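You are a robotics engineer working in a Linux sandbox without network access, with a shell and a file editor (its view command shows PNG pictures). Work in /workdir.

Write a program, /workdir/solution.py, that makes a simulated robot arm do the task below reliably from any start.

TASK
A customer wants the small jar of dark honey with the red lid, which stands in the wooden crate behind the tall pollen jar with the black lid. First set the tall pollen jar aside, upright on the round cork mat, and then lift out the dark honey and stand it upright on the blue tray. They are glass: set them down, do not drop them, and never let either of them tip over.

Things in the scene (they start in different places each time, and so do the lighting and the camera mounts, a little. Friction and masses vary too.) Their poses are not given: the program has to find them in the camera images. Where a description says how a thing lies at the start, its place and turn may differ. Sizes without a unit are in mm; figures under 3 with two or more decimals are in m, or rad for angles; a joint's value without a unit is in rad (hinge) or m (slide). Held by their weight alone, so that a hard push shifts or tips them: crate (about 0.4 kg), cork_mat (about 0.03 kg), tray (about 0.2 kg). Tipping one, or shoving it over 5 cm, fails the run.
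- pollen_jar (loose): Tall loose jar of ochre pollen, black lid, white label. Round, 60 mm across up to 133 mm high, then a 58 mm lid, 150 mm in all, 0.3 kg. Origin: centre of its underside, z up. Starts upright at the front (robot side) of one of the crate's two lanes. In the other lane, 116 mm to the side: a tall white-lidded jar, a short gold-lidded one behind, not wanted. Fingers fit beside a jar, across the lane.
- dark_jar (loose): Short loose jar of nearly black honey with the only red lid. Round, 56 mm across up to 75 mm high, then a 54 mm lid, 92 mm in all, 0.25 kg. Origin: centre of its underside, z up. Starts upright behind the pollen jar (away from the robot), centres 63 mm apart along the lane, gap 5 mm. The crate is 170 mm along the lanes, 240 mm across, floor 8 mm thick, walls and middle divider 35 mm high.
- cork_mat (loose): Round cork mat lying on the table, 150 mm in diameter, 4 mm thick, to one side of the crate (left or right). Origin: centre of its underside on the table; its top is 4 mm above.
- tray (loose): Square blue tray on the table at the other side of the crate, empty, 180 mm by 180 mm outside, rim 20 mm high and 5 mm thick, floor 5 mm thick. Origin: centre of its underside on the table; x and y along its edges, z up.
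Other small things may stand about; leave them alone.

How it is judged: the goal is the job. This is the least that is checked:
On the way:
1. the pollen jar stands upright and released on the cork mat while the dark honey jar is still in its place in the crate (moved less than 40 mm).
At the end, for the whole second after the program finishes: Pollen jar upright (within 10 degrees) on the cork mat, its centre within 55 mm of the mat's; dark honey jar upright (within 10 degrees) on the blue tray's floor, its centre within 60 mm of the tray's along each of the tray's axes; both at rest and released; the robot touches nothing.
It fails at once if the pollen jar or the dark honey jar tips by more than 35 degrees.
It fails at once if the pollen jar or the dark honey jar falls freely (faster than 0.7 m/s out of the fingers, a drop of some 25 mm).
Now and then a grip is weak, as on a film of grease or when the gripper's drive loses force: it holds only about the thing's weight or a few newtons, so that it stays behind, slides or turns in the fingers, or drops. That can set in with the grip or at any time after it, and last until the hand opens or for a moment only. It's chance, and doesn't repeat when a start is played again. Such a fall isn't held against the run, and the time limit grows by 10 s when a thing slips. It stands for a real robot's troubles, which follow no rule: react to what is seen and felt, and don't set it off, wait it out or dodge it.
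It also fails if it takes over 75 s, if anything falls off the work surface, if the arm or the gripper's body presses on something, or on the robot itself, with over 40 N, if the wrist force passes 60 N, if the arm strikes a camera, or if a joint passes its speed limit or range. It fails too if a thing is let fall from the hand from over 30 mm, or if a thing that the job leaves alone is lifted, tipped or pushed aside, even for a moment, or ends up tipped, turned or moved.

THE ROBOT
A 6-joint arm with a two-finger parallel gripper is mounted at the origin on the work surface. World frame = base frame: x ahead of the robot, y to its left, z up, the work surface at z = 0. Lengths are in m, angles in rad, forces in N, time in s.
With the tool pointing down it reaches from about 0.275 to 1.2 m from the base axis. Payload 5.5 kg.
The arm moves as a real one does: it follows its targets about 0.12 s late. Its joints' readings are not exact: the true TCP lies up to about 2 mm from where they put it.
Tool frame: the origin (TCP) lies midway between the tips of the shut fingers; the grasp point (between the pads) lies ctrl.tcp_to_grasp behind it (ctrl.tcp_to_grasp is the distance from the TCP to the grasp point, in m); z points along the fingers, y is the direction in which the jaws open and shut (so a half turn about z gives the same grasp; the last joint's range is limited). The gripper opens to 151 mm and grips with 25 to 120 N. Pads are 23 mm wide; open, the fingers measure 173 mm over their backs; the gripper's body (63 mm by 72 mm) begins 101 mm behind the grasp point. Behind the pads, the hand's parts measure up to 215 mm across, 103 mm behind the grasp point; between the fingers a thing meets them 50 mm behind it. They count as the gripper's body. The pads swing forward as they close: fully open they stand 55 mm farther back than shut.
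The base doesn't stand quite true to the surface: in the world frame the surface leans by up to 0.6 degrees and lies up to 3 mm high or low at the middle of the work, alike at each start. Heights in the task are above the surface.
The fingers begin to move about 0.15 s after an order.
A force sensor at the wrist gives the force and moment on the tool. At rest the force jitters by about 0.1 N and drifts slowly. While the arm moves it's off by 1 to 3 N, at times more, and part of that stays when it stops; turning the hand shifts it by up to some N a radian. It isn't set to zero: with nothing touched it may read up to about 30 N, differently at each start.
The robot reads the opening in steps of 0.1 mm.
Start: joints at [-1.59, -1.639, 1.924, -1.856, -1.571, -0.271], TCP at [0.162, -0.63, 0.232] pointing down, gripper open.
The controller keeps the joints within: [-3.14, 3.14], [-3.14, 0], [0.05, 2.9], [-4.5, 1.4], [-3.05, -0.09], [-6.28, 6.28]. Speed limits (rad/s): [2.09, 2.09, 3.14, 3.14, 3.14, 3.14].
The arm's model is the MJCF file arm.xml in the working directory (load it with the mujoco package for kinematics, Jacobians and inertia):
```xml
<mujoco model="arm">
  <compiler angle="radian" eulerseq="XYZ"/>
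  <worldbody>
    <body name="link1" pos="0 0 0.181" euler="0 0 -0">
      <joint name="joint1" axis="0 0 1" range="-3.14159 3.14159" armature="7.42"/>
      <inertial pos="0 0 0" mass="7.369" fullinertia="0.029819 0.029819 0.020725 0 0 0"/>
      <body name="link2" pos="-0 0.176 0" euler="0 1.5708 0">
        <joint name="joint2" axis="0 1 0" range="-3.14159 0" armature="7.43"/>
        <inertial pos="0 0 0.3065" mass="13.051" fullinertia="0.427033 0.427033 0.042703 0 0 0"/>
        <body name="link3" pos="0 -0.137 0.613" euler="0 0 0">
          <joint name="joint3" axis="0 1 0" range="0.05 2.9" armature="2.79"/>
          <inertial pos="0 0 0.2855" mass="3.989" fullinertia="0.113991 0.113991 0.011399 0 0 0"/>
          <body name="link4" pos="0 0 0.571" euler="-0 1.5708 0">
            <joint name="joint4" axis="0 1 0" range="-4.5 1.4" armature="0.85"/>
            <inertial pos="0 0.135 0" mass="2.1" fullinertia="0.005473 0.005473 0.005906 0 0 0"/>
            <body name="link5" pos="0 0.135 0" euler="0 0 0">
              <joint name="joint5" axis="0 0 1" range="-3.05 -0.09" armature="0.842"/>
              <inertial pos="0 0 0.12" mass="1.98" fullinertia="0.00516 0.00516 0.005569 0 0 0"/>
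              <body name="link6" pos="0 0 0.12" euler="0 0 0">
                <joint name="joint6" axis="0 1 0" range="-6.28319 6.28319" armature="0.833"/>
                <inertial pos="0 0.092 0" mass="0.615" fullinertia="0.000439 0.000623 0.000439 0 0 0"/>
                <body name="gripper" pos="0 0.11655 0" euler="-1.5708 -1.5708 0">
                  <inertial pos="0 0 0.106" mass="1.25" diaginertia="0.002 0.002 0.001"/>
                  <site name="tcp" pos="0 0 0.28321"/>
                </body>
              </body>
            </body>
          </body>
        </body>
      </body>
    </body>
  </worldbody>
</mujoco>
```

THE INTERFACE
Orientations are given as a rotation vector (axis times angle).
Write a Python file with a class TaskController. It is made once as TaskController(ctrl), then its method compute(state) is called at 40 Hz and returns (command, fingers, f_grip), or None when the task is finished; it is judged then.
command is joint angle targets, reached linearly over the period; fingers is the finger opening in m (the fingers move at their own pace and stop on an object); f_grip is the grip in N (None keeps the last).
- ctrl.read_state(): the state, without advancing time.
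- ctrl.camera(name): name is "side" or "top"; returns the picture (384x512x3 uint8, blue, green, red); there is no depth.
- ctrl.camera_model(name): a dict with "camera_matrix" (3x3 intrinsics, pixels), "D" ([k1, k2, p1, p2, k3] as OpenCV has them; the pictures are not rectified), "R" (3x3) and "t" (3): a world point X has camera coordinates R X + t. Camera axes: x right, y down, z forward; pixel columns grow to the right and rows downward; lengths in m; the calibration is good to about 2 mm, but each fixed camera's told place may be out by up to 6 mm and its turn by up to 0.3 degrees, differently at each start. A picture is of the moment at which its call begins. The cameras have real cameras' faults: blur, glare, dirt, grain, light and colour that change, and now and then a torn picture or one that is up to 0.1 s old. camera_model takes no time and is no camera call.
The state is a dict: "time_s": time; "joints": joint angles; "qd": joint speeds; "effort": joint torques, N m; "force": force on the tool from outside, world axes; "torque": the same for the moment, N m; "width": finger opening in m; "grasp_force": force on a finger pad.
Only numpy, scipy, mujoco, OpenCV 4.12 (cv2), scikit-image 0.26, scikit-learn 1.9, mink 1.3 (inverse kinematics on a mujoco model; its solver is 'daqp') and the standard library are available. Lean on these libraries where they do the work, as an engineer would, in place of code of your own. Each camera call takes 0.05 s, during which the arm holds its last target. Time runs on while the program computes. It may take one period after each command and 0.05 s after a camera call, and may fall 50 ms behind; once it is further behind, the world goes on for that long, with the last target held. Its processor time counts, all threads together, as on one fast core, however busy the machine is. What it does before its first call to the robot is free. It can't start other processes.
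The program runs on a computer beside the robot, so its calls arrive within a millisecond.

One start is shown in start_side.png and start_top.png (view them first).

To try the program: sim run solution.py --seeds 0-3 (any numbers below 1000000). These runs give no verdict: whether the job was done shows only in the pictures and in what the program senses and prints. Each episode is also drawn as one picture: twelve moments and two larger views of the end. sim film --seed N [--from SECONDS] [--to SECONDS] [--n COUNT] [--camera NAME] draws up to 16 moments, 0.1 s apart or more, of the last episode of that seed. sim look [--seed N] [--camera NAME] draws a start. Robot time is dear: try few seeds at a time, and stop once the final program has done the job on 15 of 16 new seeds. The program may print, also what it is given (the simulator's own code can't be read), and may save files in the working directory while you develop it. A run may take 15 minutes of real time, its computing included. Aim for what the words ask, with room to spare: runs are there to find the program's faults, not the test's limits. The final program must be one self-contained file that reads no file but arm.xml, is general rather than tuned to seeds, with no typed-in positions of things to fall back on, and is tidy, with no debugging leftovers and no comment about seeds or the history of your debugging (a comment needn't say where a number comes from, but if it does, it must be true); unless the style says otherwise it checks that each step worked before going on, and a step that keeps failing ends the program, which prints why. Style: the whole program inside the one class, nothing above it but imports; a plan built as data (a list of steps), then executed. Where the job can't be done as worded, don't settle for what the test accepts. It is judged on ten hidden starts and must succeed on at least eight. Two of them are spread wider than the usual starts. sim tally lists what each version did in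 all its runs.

```bash
cd /workdir; ls -la; sim --help; nproc; python -V
```

View /workdir/start_side.png

View /workdir/start_top.png

```text
total 584
drwxr-xr-x  3 agent agent   4096 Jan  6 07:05 .
drwxr-xr-x 23 root  root    4096 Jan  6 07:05 ..
-rw-r--r--  1 agent agent   1917 Jan  1  1970 arm.xml
drwxr-xr-x  2 agent agent   4096 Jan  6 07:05 pics
-rw-r--r--  1 agent agent 222051 Jan  1  1970 start_side.png
-rw-r--r--  1 agent agent 352326 Jan  1  1970 start_top.png
usage: sim [-h] {run,look,film,tally} ...

positional arguments:
  {run,look,film,tally}

options:
  -h, --help            show this help message and exit
4
Python 3.13.15
```

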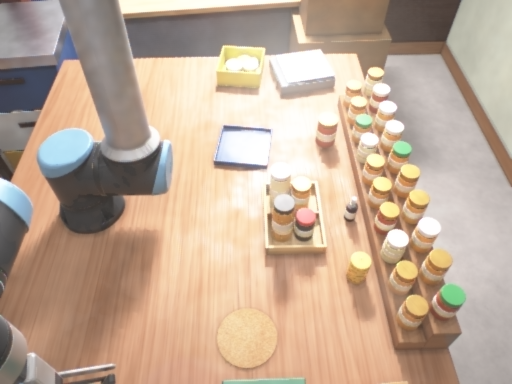

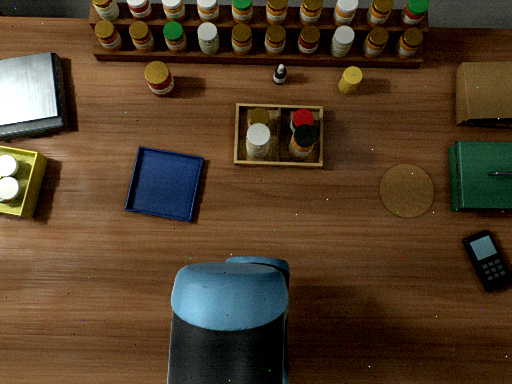

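```bash
cd /workdir; for c in run look film tally; do sim $c -h; done; ls pics; cat > grab.py <<'E'
import numpy as np, cv2, pickle, time, os
class TaskController:
    def __init__(s, ctrl):
        s.c=ctrl
        d={'t2g':ctrl.tcp_to_grasp,'state':ctrl.read_state()}
        print(d, [a for a in dir(ctrl) if not a.startswith('_')])
        for n in ('side','top'):
            d[n+'_m']=ctrl.camera_model(n); print(d[n+'_m'])
            d[n]=[ctrl.camera(n) for i in range(5)]
        os.makedirs('data',exist_ok=True)
        pickle.dump(d,open('data/g%d.pkl'%len(os.listdir('data')),'wb'))
    def compute(s,st): return None
E
sim run grab.py --seeds 0-1; ls data pics; time sim look --seed 2
```

```text
usage: sim run [-h] [--seeds SEEDS] [--film] program

positional arguments:
  program

options:
  -h, --help     show this help message and exit
  --seeds SEEDS
  --film
usage: sim look [-h] [--seed SEED] [--camera CAMERA]

options:
  -h, --help       show this help message and exit
  --seed SEED
  --camera CAMERA
usage: sim film [-h] [--seed SEED] [--from START] [--to STOP] [--n N]
                [--camera CAMERA]

options:
  -h, --help       show this help message and exit
  --seed SEED
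  --from START
  --to STOP
  --n N
  --camera CAMERA
usage: sim tally [-h] [program]

positional arguments:
  program

options:
  -h, --help  show this help message and exit
seed 0: ran (1.8 s)
  peaks (forces smoothed over 0.04 s; joint_speed as a share of its limit): {'wrist_N': 0.04, 'joint_speed': 0.0}
  printed:
    {'t2g': 0.018, 'state': {'time_s': 0.0, 'joints': array([-1.5900039 , -1.63870194,  1.92420745, -1.85629862, -1.57079933,
           -0.27101019]), 'qd': array([ 5.92162698e-04, -3.44528398e-04, -1.86083411e-03,  9.93268289e-05,
           -2.62326532e-03,  3.08971871e-04]), 'effort': array([-1.66723703e-01, -3.99118227e+01, -4.72616824e+01, -4.56502692e+00,
           -5.99236259e-03,  1.08229252e-02]), 'force': array([ 2.80029244,  5.35388494, -8.96595316]), 'torque': array([ 0.18504539, -0.00943958,  0.05311042]), 'grasp_force': 0.0, 'width': 0.150756}} ['PlanningError', 'camera', 'camera_model', 'read_state', 'tcp_to_grasp']
    {'camera_matrix': array([[427.704,   0.   , 255.5  ],
           [  0.   , 427.704, 191.5  ],
           [  0.   ,   0.   ,   1.   ]]), 'D': array([0., 0., 0., 0., 0.]), 'R': array([[ 0.9994629 , -0.03214506,  0.00637241],
           [-0.02000527, -0.75250644, -0.65828098],
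           [ 0.02595577,  0.65779993, -0.75274534]]), 't': array([-0.49608299,  0.04865158,  1.30487065])}
    {'camera_matrix': array([[484.8       ,   0.        , 248.82266667],
           [  0.        , 484.256     , 178.32666667],
           [  0.        ,   0.        ,   1.        ]]), 'D': array([0., 0., 0., 0., 0.]), 'R': array([[-0.02296744, -0.99971683, -0.00622536],
           [-0.97601933,  0.02377045, -0.21638216],
           [ 0.21646887,  0.00110633, -0.97628889]]), 't': array([0.0254025 , 0.49299894, 1.21798578])}
seed 1: ran (1.8 s)
  peaks (forces smoothed over 0.04 s; joint_speed as a share of its limit): {'wrist_N': 0.04, 'joint_speed': 0.0}
  printed:
    {'t2g': 0.018, 'state': {'time_s': 0.0, 'joints': array([-1.58999918, -1.63869761,  1.92420086, -1.85630332, -1.570798  ,
           -0.27099769]), 'qd': array([-0.00018049,  0.00020014, -0.00169604,  0.00051785, -0.0004732 ,
            0.00128389]), 'effort': array([-1.60837758e-01, -3.99474150e+01, -4.72482486e+01, -4.56099605e+00,
            2.40011033e-02,  2.52418808e-02]), 'force': array([ 0.78946986, -5.12417595, -2.31253624]), 'torque': array([0.02124948, 0.00035754, 0.02010631]), 'grasp_force': 0.0, 'width': 0.150756}} ['PlanningError', 'camera', 'camera_model', 'read_state', 'tcp_to_grasp']
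    {'camera_matrix': array([[427.704,   0.   , 255.5  ],
           [  0.   , 427.704, 191.5  ],
           [  0.   ,   0.   ,   1.   ]]), 'D': array([0., 0., 0., 0., 0.]), 'R': array([[ 0.99808889, -0.05923616, -0.01759689],
           [-0.05642124, -0.7574263 , -0.65047832],
           [ 0.02520349,  0.65022802, -0.75932095]]), 't': array([-0.49220085,  0.07364892,  1.30728761])}
    {'camera_matrix': array([[484.8       ,   0.        , 248.82266667],
           [  0.        , 484.256     , 178.32666667],
           [  0.        ,   0.        ,   1.        ]]), 'D': array([0., 0., 0., 0., 0.]), 'R': array([[-0.0373099 , -0.99920979, -0.01370294],
           [-0.97405849,  0.03942668, -0.22283534],
           [ 0.22319951,  0.0050335 , -0.97475979]]), 't': array([0.04833118, 0.4879434 , 1.23889299])}
2 run
data:
g0.pkl
g1.pkl

pics:
picture: /workdir/pics/look_1.png

real	0m2.483s
user	0m0.020s
sys	0m0.005s
```

```bash
cd /workdir; sed -i 's/print(d, .*/pass/; s/; print(d\[n+._m.\])//' grab.py; sim run grab.py --seeds 2-11 | grep -c ran; cat > mont.py <<'E'
import pickle,cv2,numpy as np,sys
a,b=int(sys.argv[1]),int(sys.argv[2])
rows=[]
for i in range(a,b):
    d=pickle.load(open(f'data/g{i}.pkl','rb'))
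    rows.append(np.hstack([d['side'][0],d['top'][0]]))
rows=[np.hstack(rows[i:i+2]) for i in range(0,len(rows),2)]
cv2.imwrite(sys.argv[3],np.vstack(rows))
E
python mont.py 0 6 m0.png; python mont.py 6 12 m1.png
```

View /workdir/m0.png

View /workdir/m1.png

View /workdir/pics/look_1.png

```text
10
```

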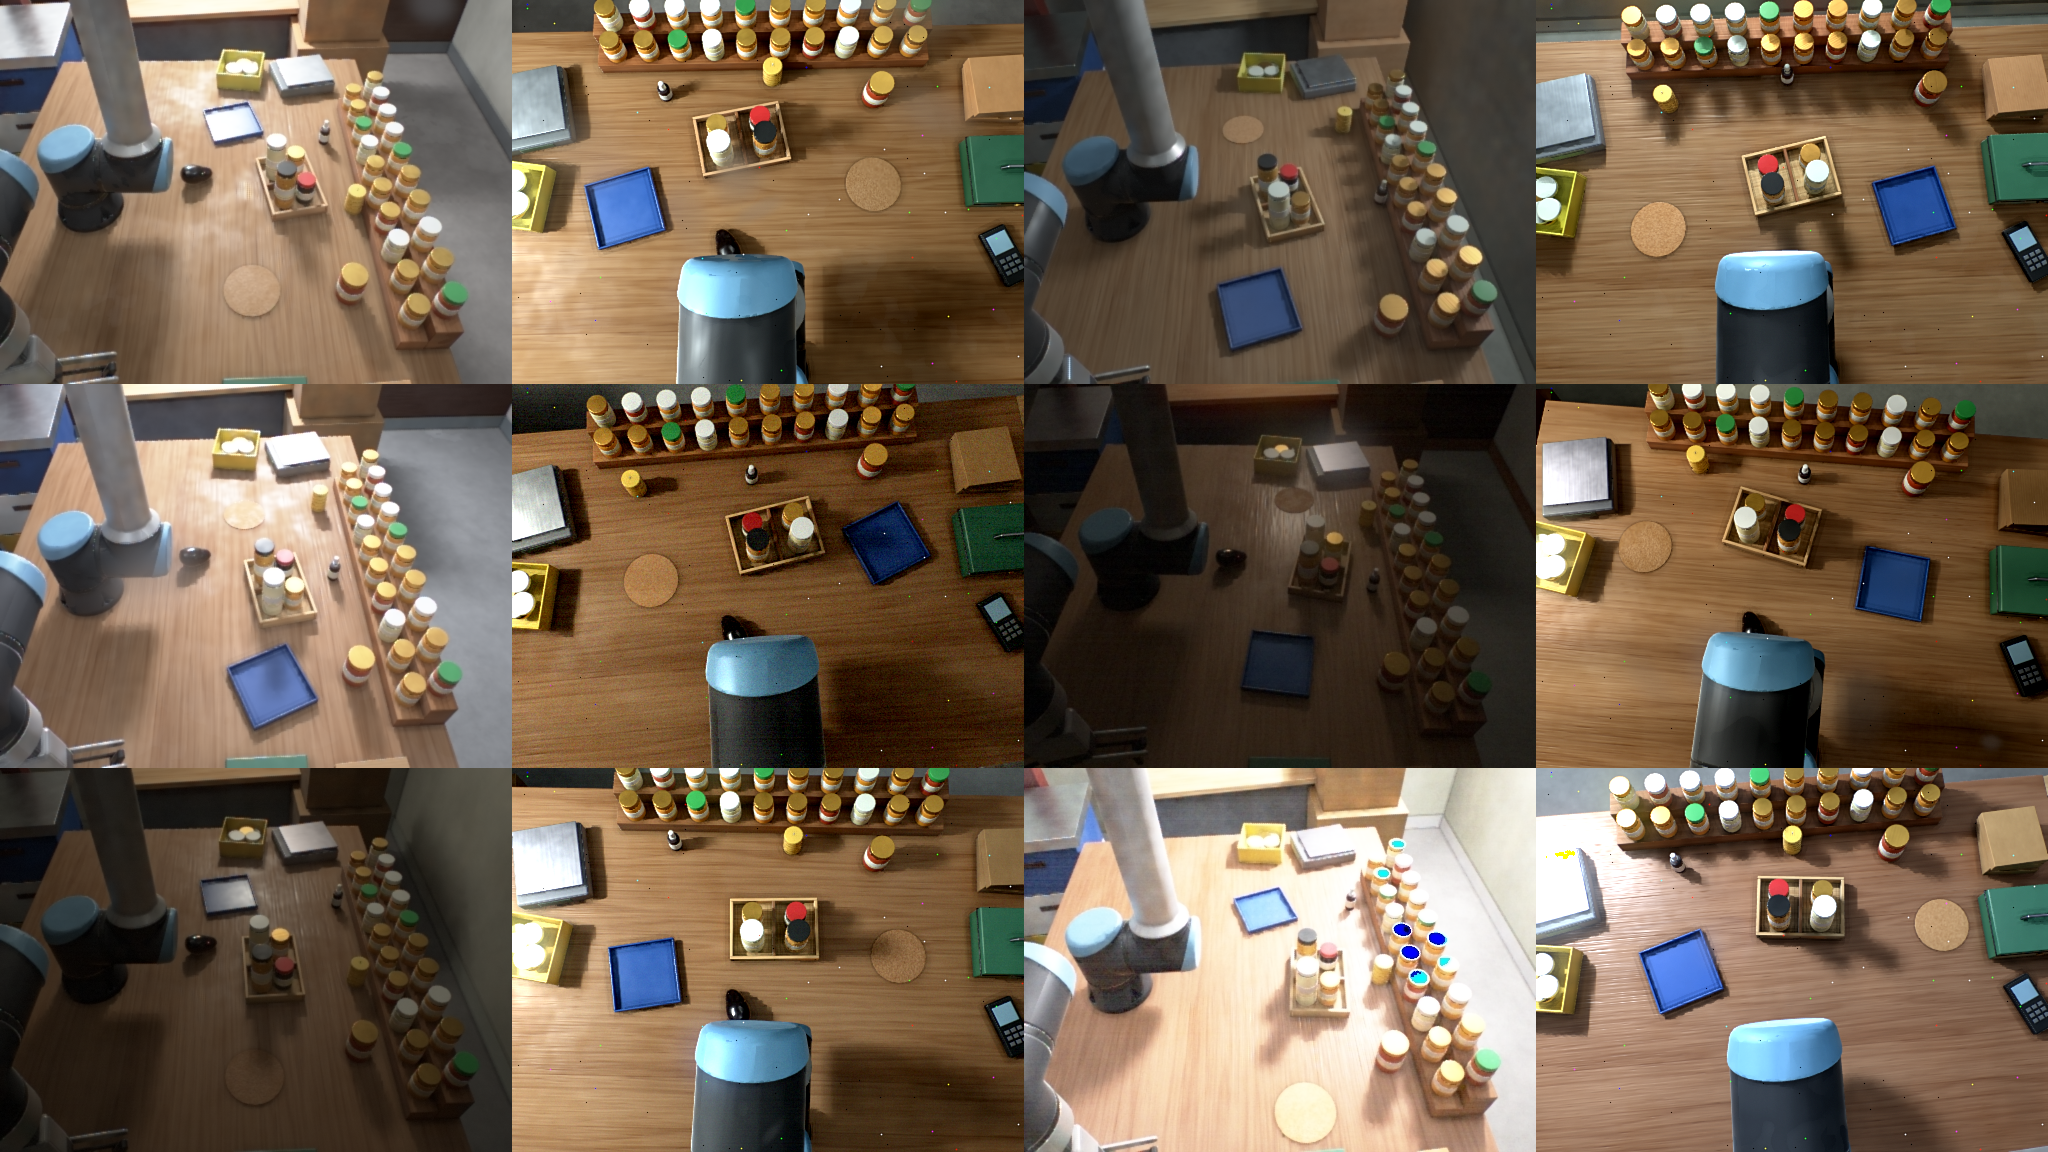

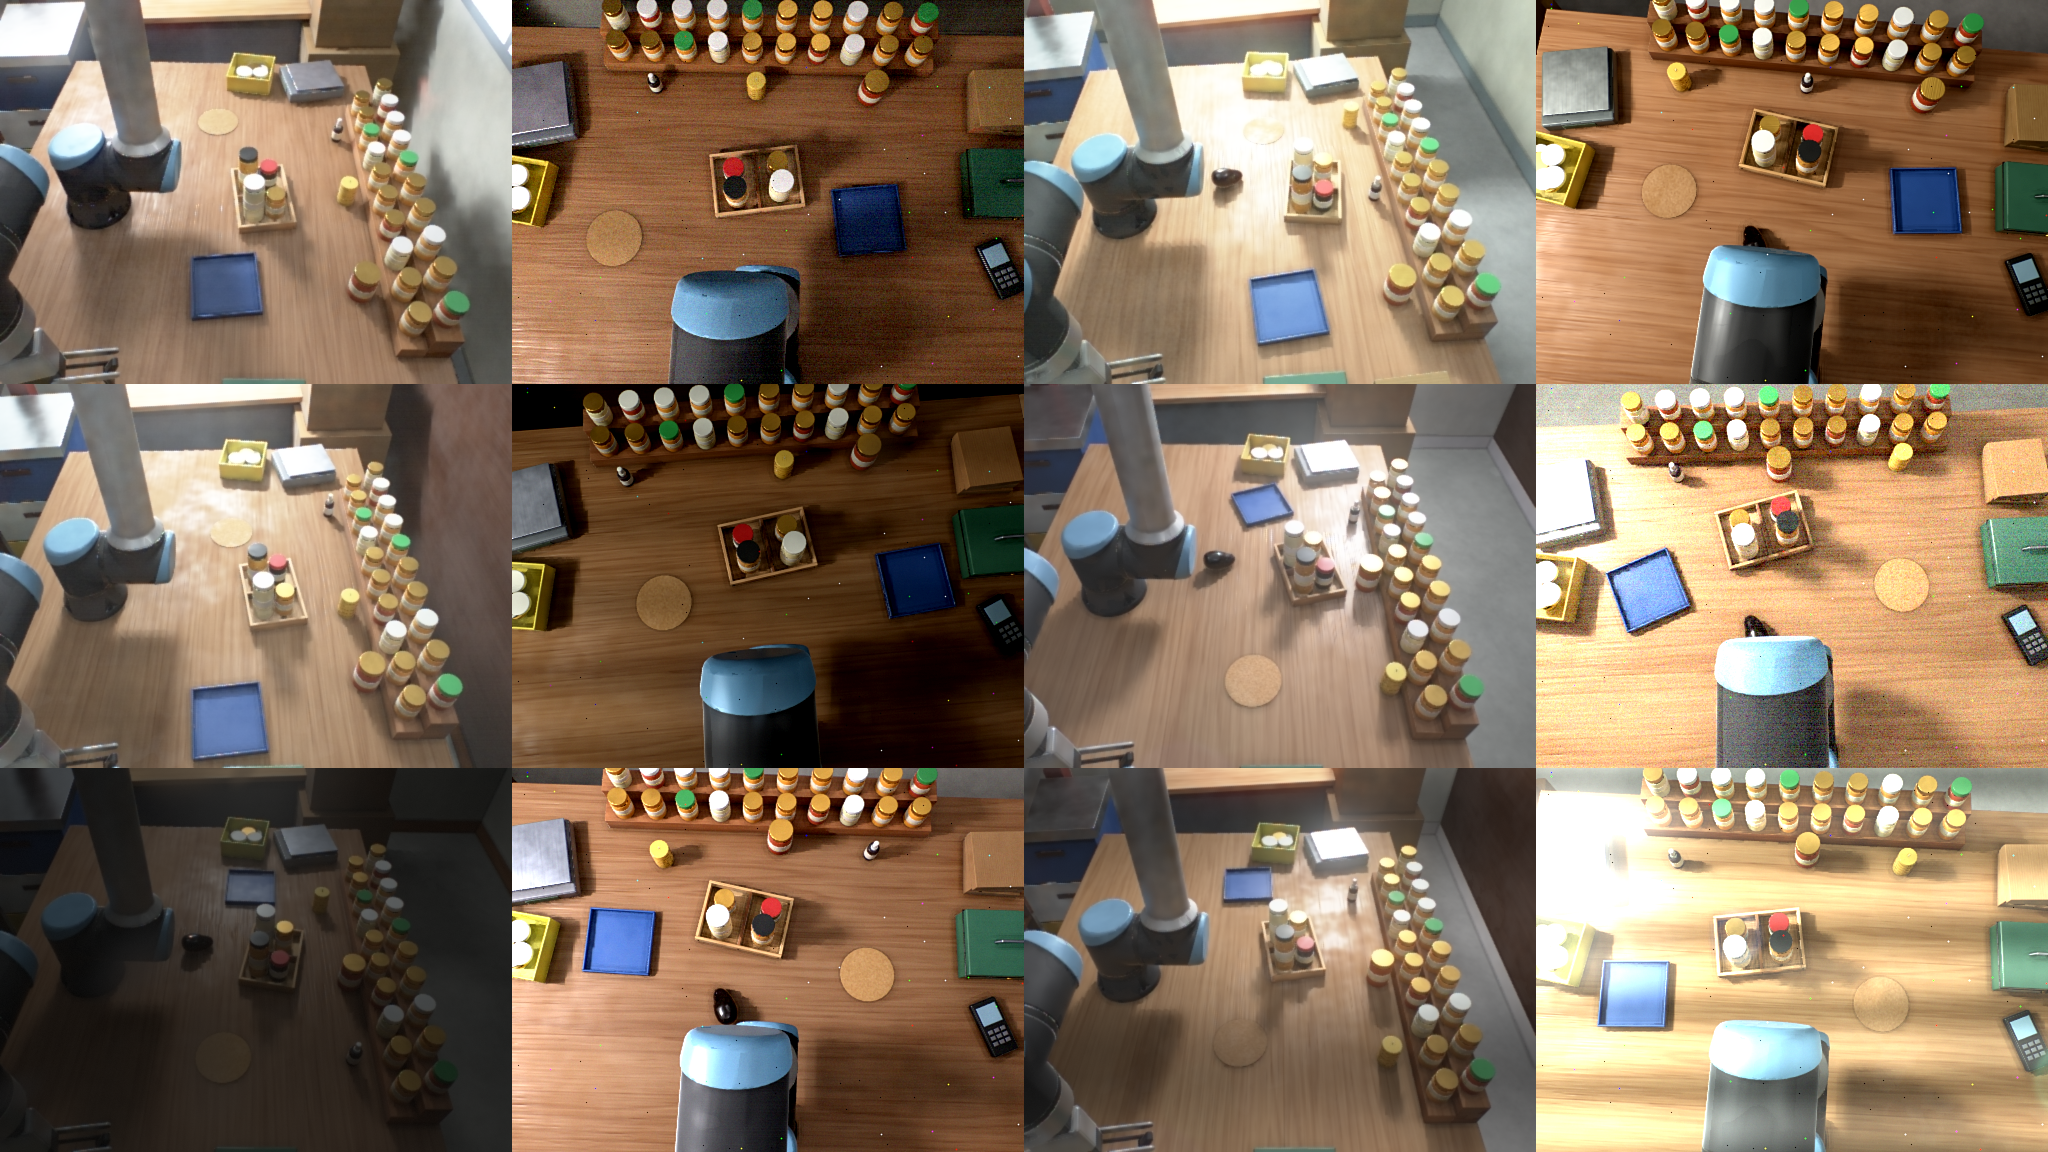

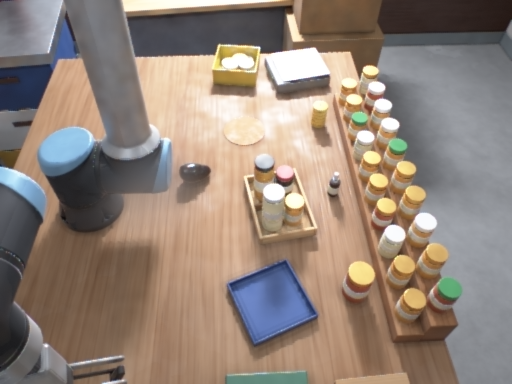

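```bash
cd /workdir; cat > zoom.py <<'E'
import pickle,cv2,numpy as np,sys
def proj(m,X):
    p=(m['camera_matrix']@(m['R']@np.array(X)+m['t']));return p[:2]/p[2]
for cam in ('top','side'):
  ims=[]
  for i in range(12):
    d=pickle.load(open(f'data/g{i}.pkl','rb'))
    u,v=proj(d[cam+'_m'],[.6,0,.06]).astype(int)
    im=np.median(d[cam],0).astype(np.uint8)[v-62:v+62,u-80:u+80]
    ims.append(cv2.resize(im,None,fx=3,fy=3,interpolation=cv2.INTER_CUBIC))
    m=d[cam+'_m'];print(cam,-m['R'].T@m['t'],[round(x.mean(),1) for x in d[cam]])
  cv2.imwrite(f'z_{cam}.png',np.vstack([np.hstack(ims[i:i+4]) for i in range(0,12,4)]))
E
python zoom.py
```

View /workdir/z_top.png

View /workdir/z_side.png

```text
top [0.21810391 0.012329   1.29594031] [np.float64(107.1), np.float64(107.1), np.float64(106.6), np.float64(107.1), np.float64(107.1)]
top [0.20056834 0.02281903 1.31701638] [np.float64(96.9), np.float64(97.8), np.float64(98.6), np.float64(97.8), np.float64(97.8)]
top [0.21199023 0.03975338 1.32240818] [np.float64(69.0), np.float64(69.7), np.float64(69.3), np.float64(69.5), np.float64(69.7)]
top [0.20161969 0.00970295 1.32035537] [np.float64(78.7), np.float64(80.0), np.float64(83.1), np.float64(80.7), np.float64(81.5)]
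top [0.2250187  0.02295166 1.32327099] [np.float64(103.0), np.float64(104.0), np.float64(103.6), np.float64(105.0), np.float64(105.8)]
top [0.21053412 0.03469702 1.30813853] [np.float64(118.9), np.float64(119.0), np.float64(119.0), np.float64(119.9), np.float64(118.4)]
top [0.23769741 0.00868991 1.31048368] [np.float64(78.7), np.float64(77.5), np.float64(79.1), np.float64(78.1), np.float64(78.6)]
top [0.19738707 0.01345464 1.30099134] [np.float64(97.8), np.float64(98.3), np.float64(98.5), np.float64(99.5), np.float64(97.4)]
top [0.23252694 0.03129894 1.31296992] [np.float64(46.6), np.float64(46.6), np.float64(44.8), np.float64(45.8), np.float64(46.8)]
top [0.21092768 0.02210502 1.32172014] [np.float64(165.5), np.float64(165.5), np.float64(165.2), np.float64(165.6), np.float64(165.1)]
top [0.23736064 0.01306126 1.32731363] [np.float64(113.6), np.float64(113.4), np.float64(113.0), np.float64(112.4), np.float64(113.3)]
top [0.20751516 0.01463506 1.32754873] [np.float64(182.3), np.float64(180.4), np.float64(180.2), np.float64(182.5), np.float64(176.8)]
side [ 0.46292091 -0.83767982  1.01742296] [np.float64(120.7), np.float64(124.5), np.float64(124.7), np.float64(124.5), np.float64(126.1)]
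side [ 0.46246734 -0.82340749  1.0318967 ] [np.float64(67.8), np.float64(73.7), np.float64(67.8), np.float64(67.9), np.float64(68.1)]
side [ 0.45871026 -0.81956148  1.05366333] [np.float64(133.1), np.float64(134.4), np.float64(134.3), np.float64(134.2), np.float64(124.6)]
side [ 0.4780802  -0.85060741  1.04635499] [np.float64(31.0), np.float64(33.2), np.float64(31.0), np.float64(31.0), np.float64(31.4)]
side [ 0.44246633 -0.81382832  1.01818324] [np.float64(44.1), np.float64(47.1), np.float64(44.9), np.float64(47.1), np.float64(47.1)]
side [ 0.44548486 -0.82673974  1.03730494] [np.float64(187.5), np.float64(187.7), np.float64(187.6), np.float64(193.5), np.float64(170.7)]
side [ 0.46305432 -0.83716969  1.03068676] [np.float64(129.3), np.float64(137.3), np.float64(131.3), np.float64(130.1), np.float64(128.3)]
side [ 0.44445141 -0.84201917  1.03781591] [np.float64(154.7), np.float64(150.2), np.float64(152.2), np.float64(150.4), np.float64(148.3)]
side [ 0.47746258 -0.8361788   1.05605307] [np.float64(125.2), np.float64(131.5), np.float64(125.6), np.float64(132.9), np.float64(125.5)]
side [ 0.47600245 -0.82123784  1.04017588] [np.float64(125.6), np.float64(131.7), np.float64(127.7), np.float64(130.6), np.float64(122.6)]
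side [ 0.4799314  -0.81898438  1.05652041] [np.float64(35.1), np.float64(32.9), np.float64(32.5), np.float64(35.4), np.float64(34.2)]
side [ 0.46960676 -0.83992936  1.05997676] [np.float64(94.5), np.float64(93.9), np.float64(89.4), np.float64(98.6), np.float64(96.2)]
```

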